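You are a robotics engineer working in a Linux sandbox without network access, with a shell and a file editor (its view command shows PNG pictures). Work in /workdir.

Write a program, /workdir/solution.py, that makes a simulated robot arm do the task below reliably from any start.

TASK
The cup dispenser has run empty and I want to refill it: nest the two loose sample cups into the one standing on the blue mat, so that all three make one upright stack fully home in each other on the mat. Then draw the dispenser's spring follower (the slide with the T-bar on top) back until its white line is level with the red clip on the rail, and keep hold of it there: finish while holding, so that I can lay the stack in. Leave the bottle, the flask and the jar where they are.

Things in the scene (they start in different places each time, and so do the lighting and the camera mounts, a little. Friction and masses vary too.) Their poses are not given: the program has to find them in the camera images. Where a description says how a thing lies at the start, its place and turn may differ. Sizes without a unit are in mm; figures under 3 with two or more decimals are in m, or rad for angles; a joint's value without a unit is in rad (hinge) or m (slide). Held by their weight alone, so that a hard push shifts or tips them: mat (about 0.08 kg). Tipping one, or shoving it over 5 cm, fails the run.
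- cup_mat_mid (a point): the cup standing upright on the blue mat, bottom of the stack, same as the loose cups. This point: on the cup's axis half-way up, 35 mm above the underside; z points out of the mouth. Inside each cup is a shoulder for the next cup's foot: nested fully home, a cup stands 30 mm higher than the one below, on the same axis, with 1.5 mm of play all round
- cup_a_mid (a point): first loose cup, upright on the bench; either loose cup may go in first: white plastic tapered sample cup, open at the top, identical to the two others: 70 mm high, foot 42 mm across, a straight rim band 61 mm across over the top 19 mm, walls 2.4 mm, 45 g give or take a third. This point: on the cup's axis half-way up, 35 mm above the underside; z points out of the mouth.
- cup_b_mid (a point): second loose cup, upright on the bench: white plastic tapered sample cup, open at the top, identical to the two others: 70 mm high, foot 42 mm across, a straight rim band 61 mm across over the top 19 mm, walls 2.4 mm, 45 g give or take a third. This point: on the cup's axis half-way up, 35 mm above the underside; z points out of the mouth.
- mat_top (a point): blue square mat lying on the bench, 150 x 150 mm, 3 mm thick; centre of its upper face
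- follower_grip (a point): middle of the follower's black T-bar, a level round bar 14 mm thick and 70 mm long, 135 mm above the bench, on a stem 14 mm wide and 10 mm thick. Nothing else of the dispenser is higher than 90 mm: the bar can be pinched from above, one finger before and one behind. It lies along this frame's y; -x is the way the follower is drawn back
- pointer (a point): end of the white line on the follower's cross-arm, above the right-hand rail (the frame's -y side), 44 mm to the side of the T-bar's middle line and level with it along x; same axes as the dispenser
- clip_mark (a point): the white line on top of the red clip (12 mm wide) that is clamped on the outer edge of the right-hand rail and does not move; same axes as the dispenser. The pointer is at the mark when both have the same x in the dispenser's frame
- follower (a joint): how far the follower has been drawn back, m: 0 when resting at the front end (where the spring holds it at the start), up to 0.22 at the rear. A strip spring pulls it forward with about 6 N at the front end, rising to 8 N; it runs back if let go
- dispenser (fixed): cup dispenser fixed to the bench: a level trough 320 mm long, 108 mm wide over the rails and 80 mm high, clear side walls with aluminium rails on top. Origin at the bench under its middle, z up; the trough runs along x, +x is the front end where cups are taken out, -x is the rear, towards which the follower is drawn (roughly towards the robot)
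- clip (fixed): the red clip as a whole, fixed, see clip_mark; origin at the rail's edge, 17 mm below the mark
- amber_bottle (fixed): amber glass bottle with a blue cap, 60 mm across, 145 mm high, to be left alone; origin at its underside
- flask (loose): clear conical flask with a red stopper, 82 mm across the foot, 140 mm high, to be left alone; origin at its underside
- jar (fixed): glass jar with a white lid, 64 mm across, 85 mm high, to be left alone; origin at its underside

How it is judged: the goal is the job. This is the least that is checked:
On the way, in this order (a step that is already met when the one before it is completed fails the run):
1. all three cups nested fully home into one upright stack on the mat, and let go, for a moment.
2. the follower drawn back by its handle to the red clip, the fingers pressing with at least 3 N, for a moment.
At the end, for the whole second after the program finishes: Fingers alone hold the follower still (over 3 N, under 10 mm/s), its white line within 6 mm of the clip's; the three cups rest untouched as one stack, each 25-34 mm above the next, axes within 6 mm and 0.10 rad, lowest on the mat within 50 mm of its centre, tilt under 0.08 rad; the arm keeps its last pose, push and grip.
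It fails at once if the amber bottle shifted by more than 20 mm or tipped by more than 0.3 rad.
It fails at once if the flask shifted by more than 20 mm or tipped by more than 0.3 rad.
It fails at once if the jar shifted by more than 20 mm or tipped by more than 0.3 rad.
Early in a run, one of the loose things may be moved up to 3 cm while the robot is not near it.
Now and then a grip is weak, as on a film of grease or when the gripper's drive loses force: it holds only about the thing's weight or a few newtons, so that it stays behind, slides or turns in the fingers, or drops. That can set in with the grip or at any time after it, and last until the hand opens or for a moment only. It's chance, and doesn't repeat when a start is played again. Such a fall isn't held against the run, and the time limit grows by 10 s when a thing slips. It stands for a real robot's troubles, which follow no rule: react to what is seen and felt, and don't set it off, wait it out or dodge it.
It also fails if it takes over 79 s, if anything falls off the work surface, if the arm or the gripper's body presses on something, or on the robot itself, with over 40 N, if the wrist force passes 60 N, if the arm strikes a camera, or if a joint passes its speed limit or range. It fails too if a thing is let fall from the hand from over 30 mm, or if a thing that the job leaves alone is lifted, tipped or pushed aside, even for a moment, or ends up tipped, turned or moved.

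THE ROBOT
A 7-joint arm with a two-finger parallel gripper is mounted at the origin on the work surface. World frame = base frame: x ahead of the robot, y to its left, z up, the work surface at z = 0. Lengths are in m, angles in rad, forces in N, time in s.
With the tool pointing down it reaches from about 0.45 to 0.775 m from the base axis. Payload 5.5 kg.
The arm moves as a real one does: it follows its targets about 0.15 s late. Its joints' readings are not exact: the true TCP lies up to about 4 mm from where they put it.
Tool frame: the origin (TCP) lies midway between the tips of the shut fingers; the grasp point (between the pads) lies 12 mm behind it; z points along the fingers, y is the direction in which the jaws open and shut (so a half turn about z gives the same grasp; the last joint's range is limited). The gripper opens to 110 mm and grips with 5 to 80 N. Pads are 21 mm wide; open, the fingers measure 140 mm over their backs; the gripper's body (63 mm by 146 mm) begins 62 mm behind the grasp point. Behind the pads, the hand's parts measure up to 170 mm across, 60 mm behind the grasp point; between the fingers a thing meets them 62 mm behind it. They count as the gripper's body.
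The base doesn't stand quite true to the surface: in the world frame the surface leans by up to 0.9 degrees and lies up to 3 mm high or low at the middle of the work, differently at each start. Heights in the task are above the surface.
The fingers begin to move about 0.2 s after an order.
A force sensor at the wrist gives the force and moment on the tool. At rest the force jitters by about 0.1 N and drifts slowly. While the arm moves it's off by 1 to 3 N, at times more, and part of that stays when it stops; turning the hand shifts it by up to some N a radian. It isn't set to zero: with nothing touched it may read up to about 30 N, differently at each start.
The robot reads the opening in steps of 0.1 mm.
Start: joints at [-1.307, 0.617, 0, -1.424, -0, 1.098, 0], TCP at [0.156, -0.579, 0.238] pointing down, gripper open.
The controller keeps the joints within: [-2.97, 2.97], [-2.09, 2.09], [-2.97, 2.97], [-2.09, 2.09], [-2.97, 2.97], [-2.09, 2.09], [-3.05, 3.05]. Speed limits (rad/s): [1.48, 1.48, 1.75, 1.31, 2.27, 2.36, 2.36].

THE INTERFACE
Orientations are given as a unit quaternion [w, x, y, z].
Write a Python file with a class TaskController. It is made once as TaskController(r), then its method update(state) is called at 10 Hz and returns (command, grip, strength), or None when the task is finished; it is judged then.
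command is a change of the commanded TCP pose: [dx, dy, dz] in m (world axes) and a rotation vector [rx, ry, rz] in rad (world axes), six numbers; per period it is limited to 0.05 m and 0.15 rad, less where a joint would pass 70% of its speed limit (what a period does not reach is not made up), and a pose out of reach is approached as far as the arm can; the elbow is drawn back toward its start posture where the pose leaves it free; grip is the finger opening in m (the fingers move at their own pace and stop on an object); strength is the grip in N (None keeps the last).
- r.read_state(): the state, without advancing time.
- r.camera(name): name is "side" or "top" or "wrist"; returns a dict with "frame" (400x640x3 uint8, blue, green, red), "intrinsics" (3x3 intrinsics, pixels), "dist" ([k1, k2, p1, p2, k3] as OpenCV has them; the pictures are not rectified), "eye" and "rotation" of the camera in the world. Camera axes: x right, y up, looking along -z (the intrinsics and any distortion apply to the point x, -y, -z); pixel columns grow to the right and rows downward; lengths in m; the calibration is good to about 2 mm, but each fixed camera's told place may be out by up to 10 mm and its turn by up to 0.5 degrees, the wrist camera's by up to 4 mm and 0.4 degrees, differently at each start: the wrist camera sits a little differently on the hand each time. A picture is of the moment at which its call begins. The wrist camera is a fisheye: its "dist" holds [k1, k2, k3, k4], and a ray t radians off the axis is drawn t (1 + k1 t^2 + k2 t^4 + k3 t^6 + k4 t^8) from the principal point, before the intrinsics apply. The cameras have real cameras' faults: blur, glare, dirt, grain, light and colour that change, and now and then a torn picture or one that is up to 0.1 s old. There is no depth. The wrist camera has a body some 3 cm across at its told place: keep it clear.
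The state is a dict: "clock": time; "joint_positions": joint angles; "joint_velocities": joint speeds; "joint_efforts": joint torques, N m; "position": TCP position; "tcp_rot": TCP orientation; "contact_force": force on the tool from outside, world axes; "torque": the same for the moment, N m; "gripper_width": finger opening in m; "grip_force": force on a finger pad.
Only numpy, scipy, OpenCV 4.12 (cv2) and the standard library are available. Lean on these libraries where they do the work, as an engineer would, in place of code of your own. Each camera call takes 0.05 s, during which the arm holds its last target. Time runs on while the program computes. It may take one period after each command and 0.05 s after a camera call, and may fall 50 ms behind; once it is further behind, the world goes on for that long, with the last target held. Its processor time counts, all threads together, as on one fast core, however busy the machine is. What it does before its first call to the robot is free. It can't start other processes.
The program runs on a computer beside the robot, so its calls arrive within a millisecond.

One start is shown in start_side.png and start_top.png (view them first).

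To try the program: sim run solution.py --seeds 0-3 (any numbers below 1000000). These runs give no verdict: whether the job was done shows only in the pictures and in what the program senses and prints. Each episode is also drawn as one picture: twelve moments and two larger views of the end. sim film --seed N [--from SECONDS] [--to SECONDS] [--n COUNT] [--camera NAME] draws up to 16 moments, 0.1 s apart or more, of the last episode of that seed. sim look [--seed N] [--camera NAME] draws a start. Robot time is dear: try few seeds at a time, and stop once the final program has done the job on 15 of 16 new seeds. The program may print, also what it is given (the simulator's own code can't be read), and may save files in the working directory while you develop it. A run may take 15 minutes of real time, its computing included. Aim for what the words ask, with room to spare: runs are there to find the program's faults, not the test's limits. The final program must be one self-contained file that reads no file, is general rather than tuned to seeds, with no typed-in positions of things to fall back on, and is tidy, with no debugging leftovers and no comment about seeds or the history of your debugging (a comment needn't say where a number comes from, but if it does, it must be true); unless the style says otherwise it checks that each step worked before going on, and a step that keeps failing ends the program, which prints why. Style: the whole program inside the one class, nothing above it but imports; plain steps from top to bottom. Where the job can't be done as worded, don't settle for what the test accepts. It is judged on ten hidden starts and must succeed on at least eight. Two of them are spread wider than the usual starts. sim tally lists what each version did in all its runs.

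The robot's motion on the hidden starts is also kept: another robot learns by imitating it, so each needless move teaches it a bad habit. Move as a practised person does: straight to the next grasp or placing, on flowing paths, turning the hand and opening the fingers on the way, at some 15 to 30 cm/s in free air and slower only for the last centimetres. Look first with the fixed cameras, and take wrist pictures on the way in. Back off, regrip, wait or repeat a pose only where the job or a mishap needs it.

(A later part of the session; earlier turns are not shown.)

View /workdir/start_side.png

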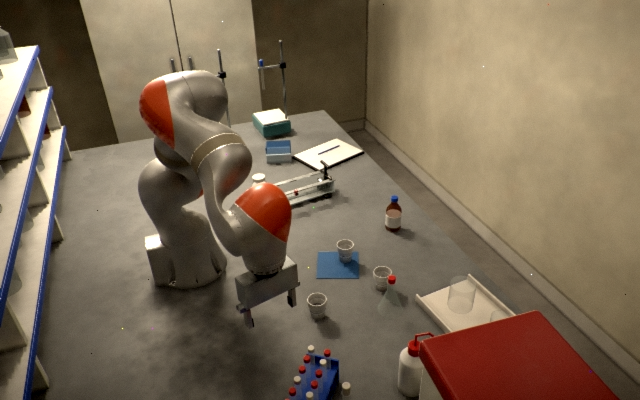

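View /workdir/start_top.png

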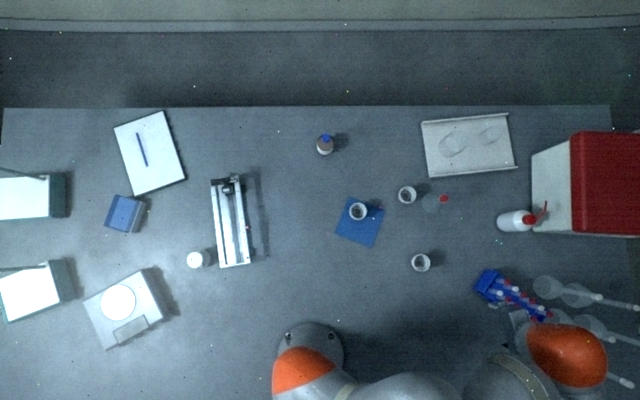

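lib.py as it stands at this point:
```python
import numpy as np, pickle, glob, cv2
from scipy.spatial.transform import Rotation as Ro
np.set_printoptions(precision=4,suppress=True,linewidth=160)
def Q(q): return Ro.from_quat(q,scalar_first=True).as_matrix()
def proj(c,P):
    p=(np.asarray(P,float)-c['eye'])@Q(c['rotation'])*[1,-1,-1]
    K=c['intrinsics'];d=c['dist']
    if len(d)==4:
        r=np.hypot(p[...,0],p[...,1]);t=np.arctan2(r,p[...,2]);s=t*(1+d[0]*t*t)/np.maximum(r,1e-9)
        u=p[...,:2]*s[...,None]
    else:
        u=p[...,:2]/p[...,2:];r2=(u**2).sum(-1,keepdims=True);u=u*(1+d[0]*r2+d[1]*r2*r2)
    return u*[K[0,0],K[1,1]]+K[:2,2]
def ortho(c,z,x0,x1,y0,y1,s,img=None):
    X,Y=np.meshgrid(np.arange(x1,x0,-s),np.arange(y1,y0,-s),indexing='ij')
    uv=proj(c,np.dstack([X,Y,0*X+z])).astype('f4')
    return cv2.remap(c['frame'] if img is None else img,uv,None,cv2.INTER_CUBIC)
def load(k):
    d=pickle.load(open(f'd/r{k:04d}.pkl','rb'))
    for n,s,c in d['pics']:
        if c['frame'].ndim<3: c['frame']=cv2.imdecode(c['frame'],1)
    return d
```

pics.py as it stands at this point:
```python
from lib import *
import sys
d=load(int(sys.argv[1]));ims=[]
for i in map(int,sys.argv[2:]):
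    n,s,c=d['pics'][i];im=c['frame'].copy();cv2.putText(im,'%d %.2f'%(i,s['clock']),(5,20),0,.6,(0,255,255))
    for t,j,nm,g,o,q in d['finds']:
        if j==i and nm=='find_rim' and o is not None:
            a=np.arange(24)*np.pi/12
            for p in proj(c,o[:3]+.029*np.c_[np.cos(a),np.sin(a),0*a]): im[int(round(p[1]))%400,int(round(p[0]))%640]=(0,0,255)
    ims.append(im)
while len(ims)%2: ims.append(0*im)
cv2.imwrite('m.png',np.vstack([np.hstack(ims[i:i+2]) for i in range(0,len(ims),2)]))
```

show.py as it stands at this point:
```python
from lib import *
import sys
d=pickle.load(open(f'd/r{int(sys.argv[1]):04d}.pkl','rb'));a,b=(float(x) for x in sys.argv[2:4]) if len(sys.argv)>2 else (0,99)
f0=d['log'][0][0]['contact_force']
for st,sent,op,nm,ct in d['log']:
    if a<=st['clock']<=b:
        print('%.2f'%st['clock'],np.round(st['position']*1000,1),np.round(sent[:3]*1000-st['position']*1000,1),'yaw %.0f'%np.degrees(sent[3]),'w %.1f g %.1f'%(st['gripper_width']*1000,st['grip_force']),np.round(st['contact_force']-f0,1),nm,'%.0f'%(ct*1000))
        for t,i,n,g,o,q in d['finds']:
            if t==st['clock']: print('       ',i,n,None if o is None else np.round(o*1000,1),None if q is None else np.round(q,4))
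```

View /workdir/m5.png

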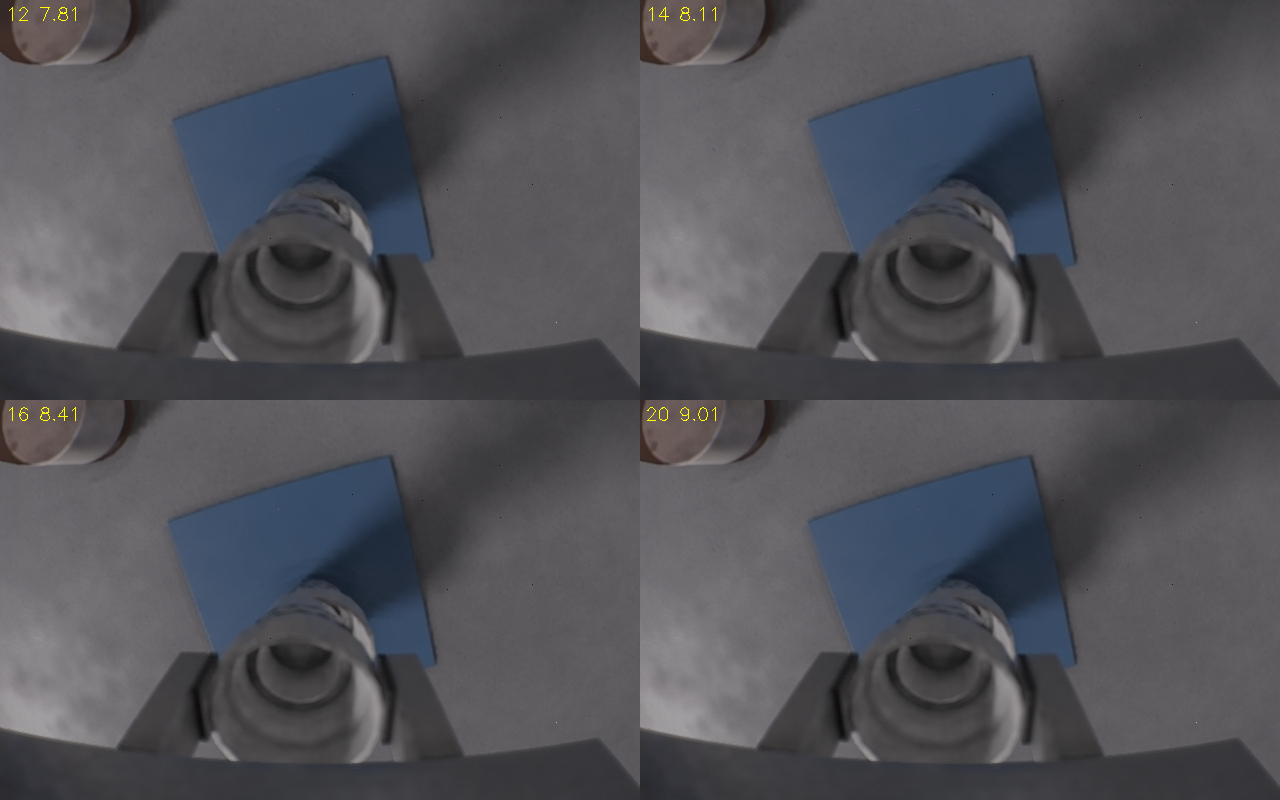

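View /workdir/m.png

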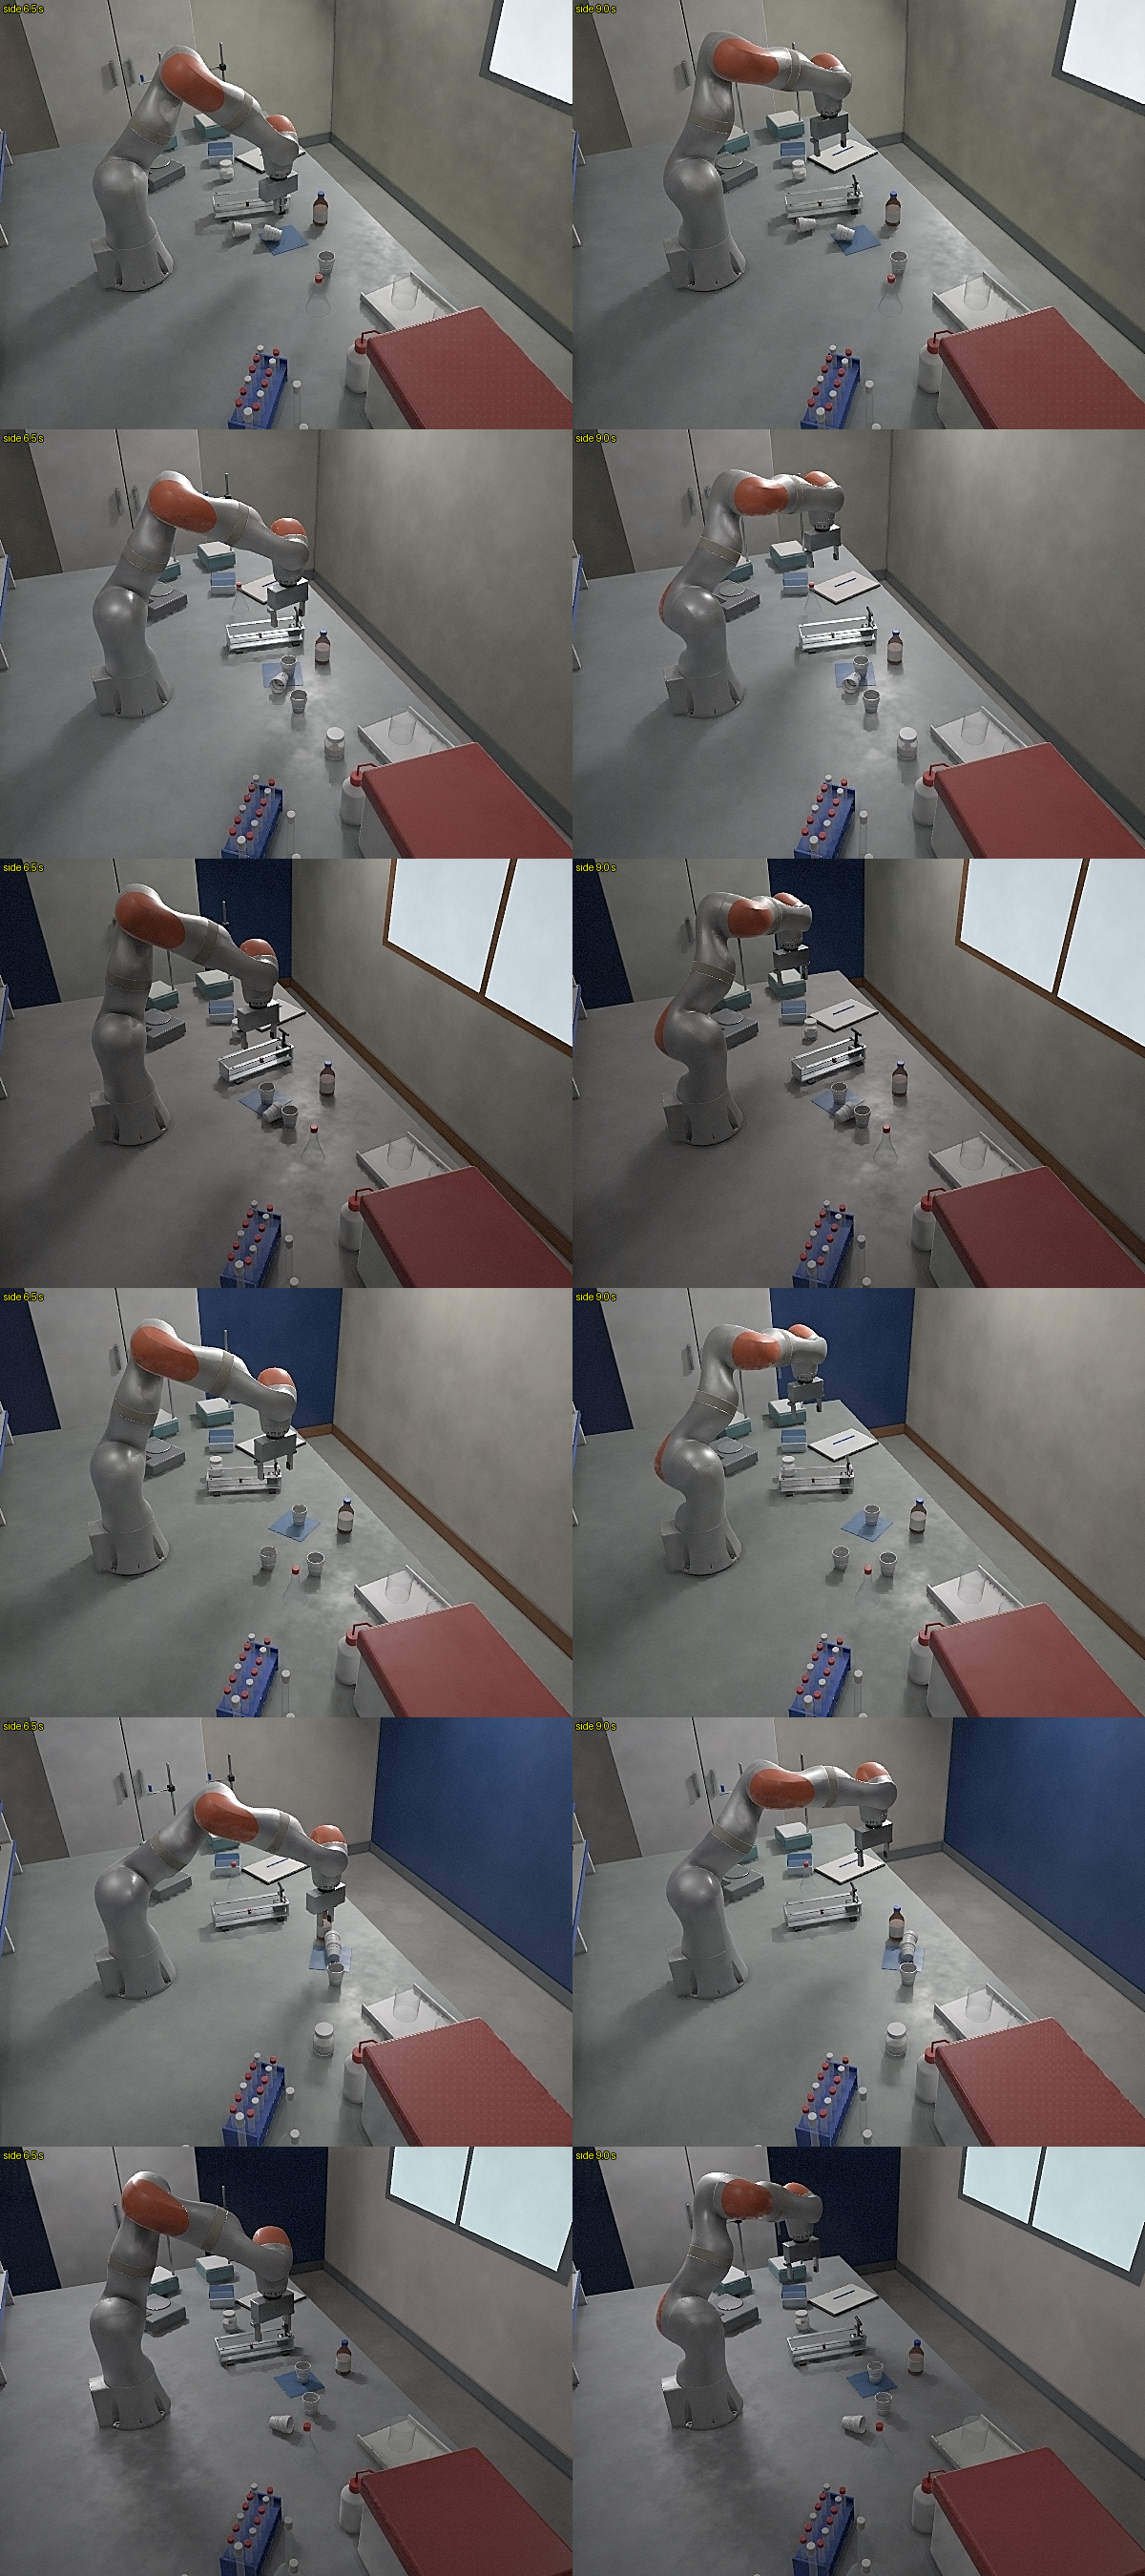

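```bash
cd /workdir; python3 -c "
from lib import *
d=load(8)
for st,sent,op,nm,ct in d['log'][::2][:60]:
    print('%.2f'%st['clock'],np.round(st['joint_positions'],3),np.round(Ro.from_quat(st['tcp_rot'],scalar_first=True).as_euler('ZYX',degrees=True),2),round(np.degrees(sent[3]),1),nm)
"; python3 pics.py 8 12 14 16 27 24 25; cp m.png m8.png; python3 pics.py 9 9 11 12 13
```

View /workdir/m8.png

```text
0.00 [-1.307  0.617 -0.    -1.424  0.     1.098  0.   ] [105.11   0.09 180.  ] 106.6 pick/travel/move
1.93 [-1.302  0.617  0.005 -1.428 -0.004  1.095 -0.01 ] [ 106.35    0.09 -179.99] 113.9 pick/travel/move
2.13 [-1.275  0.617  0.033 -1.441 -0.022  1.082 -0.061] [ 112.52    0.08 -179.99] 125.6 pick/travel/move
2.33 [-1.227  0.624  0.078 -1.455 -0.052  1.063 -0.147] [ 123.21    0.06 -179.99] 137.3 pick/travel/move
2.53 [-1.171  0.642  0.123 -1.454 -0.085  1.05  -0.242] [ 134.83    0.05 -179.99] 149.0 pick/travel/move
2.73 [-1.113  0.669  0.164 -1.438 -0.117  1.043 -0.34 ] [ 146.52    0.04 -179.99] 160.7 pick/travel/move
2.93 [-1.051  0.705  0.2   -1.406 -0.149  1.045 -0.442] [ 158.23    0.03 -180.  ] 172.4 pick/travel/move
3.13 [-0.987  0.75   0.232 -1.357 -0.181  1.055 -0.551] [ 169.93    0.02 -180.  ] 184.1 pick/travel/move
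3.38 [-0.913  0.81   0.262 -1.282 -0.214  1.077 -0.681] [-176.97    0.02  179.99] 195.1 pick/travel/move
3.68 [-0.843  0.873  0.281 -1.193 -0.24   1.107 -0.799] [-165.71    0.01  180.  ] 202.6 pick/travel/move
3.98 [-0.776  0.93   0.286 -1.1   -0.251  1.143 -0.88 ] [-157.98    0.01 -180.  ] 205.1 pick/line_up/move
4.28 [-0.736  0.969  0.27  -1.056 -0.244  1.145 -0.912] [-155.15    0.02 -179.99] 205.1 pick/line_up/move
4.58 [-0.722  1.003  0.245 -1.061 -0.231  1.102 -0.921] [-154.89    0.    179.99] 205.1 pick/lower/move
4.83 [-0.713  1.032  0.223 -1.067 -0.219  1.064 -0.928] [-154.89    0.01 -179.99] 205.1 pick/lower/move
5.03 [-0.703  1.062  0.202 -1.07  -0.206  1.029 -0.934] [-154.89    0.    179.99] 205.1 pick/lower
5.23 [-0.694  1.085  0.184 -1.069 -0.193  1.003 -0.942] [-154.89   -0.    179.98] 205.1 pick/close_fingers
5.48 [-0.686  1.092  0.168 -1.068 -0.178  0.994 -0.949] [-154.88   -0.    179.99] 205.1 pick/close_fingers
5.68 [-0.68   1.091  0.155 -1.068 -0.164  0.993 -0.956] [-154.89   -0.    180.  ] 205.1 nest/travel/move
5.88 [-0.674  1.085  0.143 -1.069 -0.151  0.997 -0.963] [-154.89   -0.01  179.98] 205.1 nest/travel/move
6.08 [-0.67   1.059  0.134 -1.07  -0.137  1.021 -0.97 ] [-154.89   -0.02  179.98] 205.1 nest/travel/move
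6.28 [-0.666  1.016  0.126 -1.067 -0.123  1.065 -0.978] [-154.89   -0.01 -180.  ] 205.1 nest/travel/move
6.48 [-0.662  0.969  0.119 -1.085 -0.11   1.093 -0.982] [-154.89    0.01 -179.98] 205.1 nest/travel/move
6.68 [-0.656  0.89   0.112 -1.197 -0.1    1.059 -0.974] [-154.88    0.01 -179.98] 205.1 nest/travel/move
6.88 [-0.649  0.788  0.112 -1.369 -0.095  0.989 -0.956] [-154.88    0.01  180.  ] 205.1 nest/travel/move
7.08 [-0.636  0.681  0.11  -1.545 -0.087  0.92  -0.936] [-154.87    0.    180.  ] 205.1 nest/travel/move
7.28 [-0.617  0.58   0.107 -1.704 -0.077  0.861 -0.916] [-154.87    0.01  180.  ] 205.1 nest/line_up/move
7.53 [-0.598  0.521  0.101 -1.827 -0.07   0.797 -0.899] [-154.87    0.    180.  ] 205.1 nest/line_up
7.83 [-0.596  0.535  0.091 -1.873 -0.069  0.737 -0.904] [-154.88   -0.    179.99] 205.1 nest/line_up
8.08 [-0.601  0.547  0.085 -1.885 -0.068  0.713 -0.915] [-154.89   -0.    179.99] 205.1 nest/lower_to_contact
8.28 [-0.598  0.558  0.079 -1.889 -0.065  0.697 -0.919] [-154.89    0.01 -179.99] 205.1 nest/lower_to_contact
8.48 [-0.591  0.585  0.071 -1.895 -0.064  0.664 -0.919] [-154.89    0.    180.  ] 205.1 nest/lower_to_contact
8.68 [-0.586  0.617  0.065 -1.899 -0.064  0.628 -0.92 ] [-154.89    0.    180.  ] 205.1 nest/lower_to_contact
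8.88 [-0.584  0.639  0.061 -1.901 -0.064  0.603 -0.92 ] [-154.89   -0.    179.99] 205.1 nest/open_fingers
9.08 [-0.583  0.643  0.06  -1.899 -0.063  0.601 -0.921] [-154.88    0.    180.  ] 205.1 nest/open_fingers
9.33 [-0.582  0.641  0.059 -1.897 -0.062  0.605 -0.923] [-154.88   -0.    180.  ] 205.1 pick/travel/move
9.53 [-0.582  0.62   0.058 -1.897 -0.058  0.626 -0.926] [-154.89   -0.01  179.99] 205.1 pick/travel/move
9.73 [-0.579  0.588  0.058 -1.877 -0.051  0.678 -0.929] [-154.89   -0.01  179.99] 205.1 pick/travel/move
9.93 [-0.568  0.605  0.057 -1.79  -0.048  0.748 -0.924] [-154.89   -0.01  180.  ] 205.1 pick/travel/move
10.13 [-0.548  0.675  0.054 -1.637 -0.045  0.83  -0.914] [-154.89    0.   -180.  ] 205.1 pick/travel/move
10.43 [-0.526  0.773  0.051 -1.435 -0.044  0.934 -0.901] [-154.88   -0.    180.  ] 205.1 pick/line_up/move
10.73 [-0.508  0.855  0.049 -1.274 -0.044  1.013 -0.891] [-154.88    0.01 -179.99] 205.1 pick/line_up/move
11.03 [-0.497  0.916  0.045 -1.204 -0.041  1.022 -0.886] [-154.88    0.01 -179.99] 205.1 pick/lower/move
11.28 [-0.494  0.952  0.041 -1.203 -0.04   0.987 -0.887] [-154.88    0.01 -179.99] 205.1 pick/lower/move
11.48 [-0.492  0.987  0.037 -1.204 -0.038  0.951 -0.889] [-154.88   -0.    180.  ] 205.1 pick/lower
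11.68 [-0.491  1.013  0.033 -1.204 -0.035  0.925 -0.89 ] [-154.88   -0.01  179.98] 205.1 pick/close_fingers
11.88 [-0.489  1.021  0.031 -1.203 -0.033  0.918 -0.892] [-154.88   -0.    179.99] 205.1 pick/close_fingers
12.08 [-0.488  1.022  0.028 -1.203 -0.03   0.917 -0.893] [-154.88    0.    180.  ] 205.1 pick/close_fingers
12.28 [-0.487  1.021  0.026 -1.203 -0.028  0.918 -0.894] [-154.88   -0.    179.99] 205.1 nest/travel/move
12.48 [-0.486  1.006  0.024 -1.204 -0.025  0.932 -0.896] [-154.88   -0.01  179.98] 205.1 nest/travel/move
12.68 [-0.485  0.969  0.023 -1.207 -0.023  0.966 -0.897] [-154.88   -0.    179.99] 205.1 nest/travel/move
12.88 [-0.488  0.903  0.022 -1.259 -0.021  0.979 -0.901] [-154.88    0.01 -179.99] 205.1 nest/travel/move
13.08 [-0.497  0.8    0.021 -1.388 -0.018  0.954 -0.91 ] [-154.88    0.   -180.  ] 205.1 nest/travel/move
13.28 [-0.51   0.68   0.02  -1.538 -0.016  0.924 -0.923] [-154.88   -0.    180.  ] 205.1 nest/travel/move
13.48 [-0.524  0.56   0.018 -1.675 -0.012  0.907 -0.939] [-154.88   -0.    180.  ] 205.1 nest/line_up/move
13.68 [-0.538  0.461  0.016 -1.785 -0.009  0.895 -0.956] [-154.89    0.01 -179.99] 205.1 nest/line_up/move
13.98 [-0.545  0.435  0.014 -1.857 -0.008  0.849 -0.966] [-154.89    0.   -180.  ] 205.1 nest/line_up
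14.23 [-0.546  0.467  0.013 -1.871 -0.008  0.804 -0.968] [-154.89    0.    180.  ] 205.1 nest/lower_to_contact
14.43 [-0.546  0.492  0.012 -1.874 -0.008  0.776 -0.969] [-154.88   -0.    180.  ] 205.1 nest/lower_to_contact
14.63 [-0.546  0.519  0.011 -1.88  -0.008  0.743 -0.969] [-154.89    0.    180.  ] 205.1 nest/lower_to_contact
14.83 [-0.545  0.549  0.01  -1.886 -0.008  0.707 -0.969] [-154.88    0.    180.  ] 205.1 nest/lower_to_contact
```

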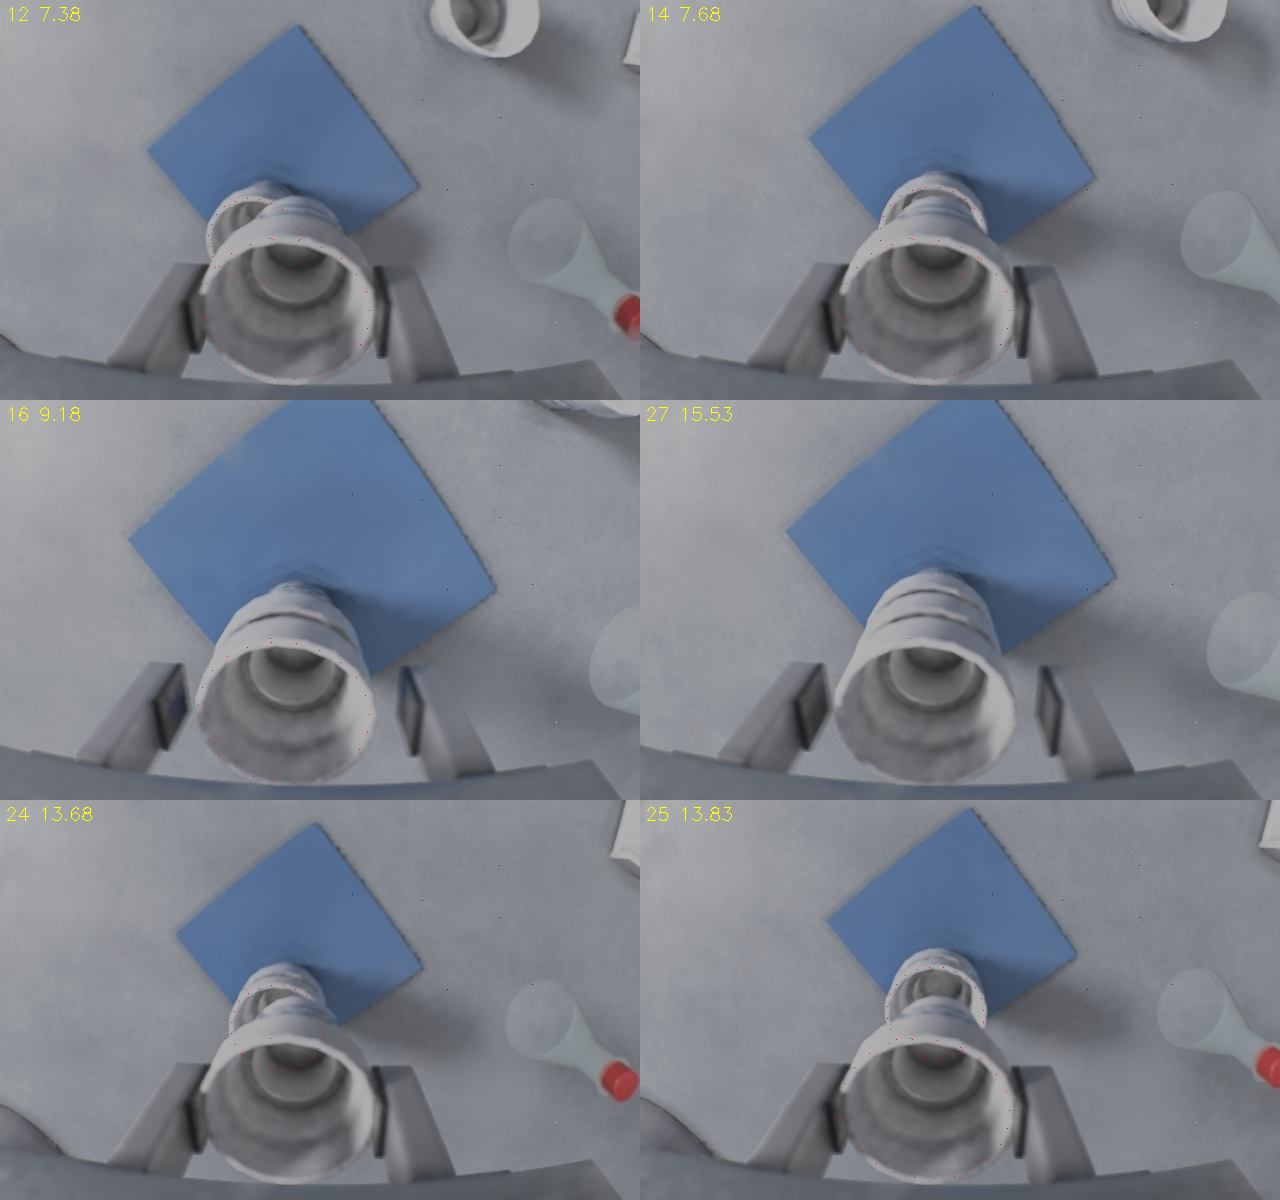

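```bash
cd /workdir; python3 show.py 7 11.8 13.3 | cut -c1-140; python3 -c "
from lib import *
from scipy.optimize import least_squares
L=[s for k in (6,7,8,10) for s,*_ in load(k)['log']]
def f(x):
    o=[]
    for s in L[::5]:
        w=s['position']-x[0]*Q(s['tcp_rot'])[:,2]-[0,0,.36];o.append(np.arccos((w@w-.42**2-.4**2)/(2*.42*.4))+s['joint_positions'][3])
    return np.array(o)
r=least_squares(f,[.28]);print(r.x,abs(r.fun).max())
for k in (6,7,8,9,10,5):
    d=load(k);print(k,[ (round(s['clock'],1),round(s['grip_force'],1)) for s,_,op,nm,_ in d['log'] if op==0 and 'close' not in nm and abs(s['grip_force']-10)>.3 and abs(s['grip_force']-15)>.3])
"
```

```text
11.82 [ 488.1 -189.8   63.5] [ -0.    0.  -12.7] yaw 105 w 88.1 g 0.0 [-0.  -0.8 -2. ] pick/lower 0
11.93 [ 488.  -189.8   56.2] [ 0.1 -0.  -5.4] yaw 105 w 88.1 g 0.0 [ 0.8 -0.1 -0.6] pick/close_fingers 1
12.03 [ 488.  -189.8   52.5] [ 0.1 -0.  -1.7] yaw 105 w 88.1 g 0.0 [-0.   0.3 -0.5] pick/close_fingers 1
12.12 [ 488.  -189.8   51.3] [ 0.  -0.  -0.5] yaw 105 w 88.1 g 0.0 [ 0.1 -0.2  0.3] pick/close_fingers 0
12.22 [ 488.  -189.8   50.9] [ 0.  -0.  -0.1] yaw 105 w 62.0 g 0.4 [ 0.2 -0.1 -0.1] pick/close_fingers 0
12.32 [ 488.  -189.8   50.9] [-0.   0.  -0.1] yaw 105 w 60.0 g 10.0 [-0.9  0.3  4.6] pick/close_fingers 1
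12.43 [ 488.1 -189.8   50.9] [-0.   0.   4.1] yaw 105 w 60.0 g 10.0 [-1.   0.2  5. ] nest/travel/move 3
12.53 [ 488.  -189.8   51.3] [ 0.  -0.  12.3] yaw 105 w 59.4 g 1.0 [ 0.  -0.3 -1. ] nest/travel/move 2
12.62 [ 488.  -189.8   54.4] [ 0.1 -0.  20.4] yaw 105 w 59.4 g 0.9 [ 0.4  1.1 -1.3] nest/travel/move 1
12.72 [ 488.  -189.8   61.1] [ 1.6  4.8 29. ] yaw 105 w 59.4 g 0.9 [-0.2 -0.1 -0.8] nest/travel/move 0
12.82 [ 488.2 -189.3   71.1] [ 4.5 14.1 34. ] yaw 105 w 58.5 g 0.0 [-0.3 -0.1 -0.5] nest/travel/move 0
12.93 [ 489.4 -185.8   84.4] [ 6.4 20.4 35.7] yaw 105 w 10.0 g 0.0 [-1.5 -0.  -0. ] find_again/move 1
13.03 [ 491.9 -178.5   99. ] [ 7.1 22.8 37.7] yaw 105 w 1.2 g 0.0 [ 0.9 -0.   0.7] find_again/move 1
13.12 [ 494.9 -169.4  114. ] [ 5.7 18.5 39.4] yaw 105 w 0.4 g 0.0 [-0.8 -0.2  0.3] find_again/move 0
13.22 [ 497.8 -160.3  130. ] [ 2.7  9.4 40.5] yaw 105 w 26.5 g 0.0 [-0.7  0.6 -1. ] find_again/move 0
[0.2835] 3.3306690738754696e-15
6 []
7 [(12.5, 1.0), (12.6, 0.9), (12.7, 0.9), (12.8, 0.0)]
8 []
9 []
10 [(12.7, 2.7)]
5 []
```

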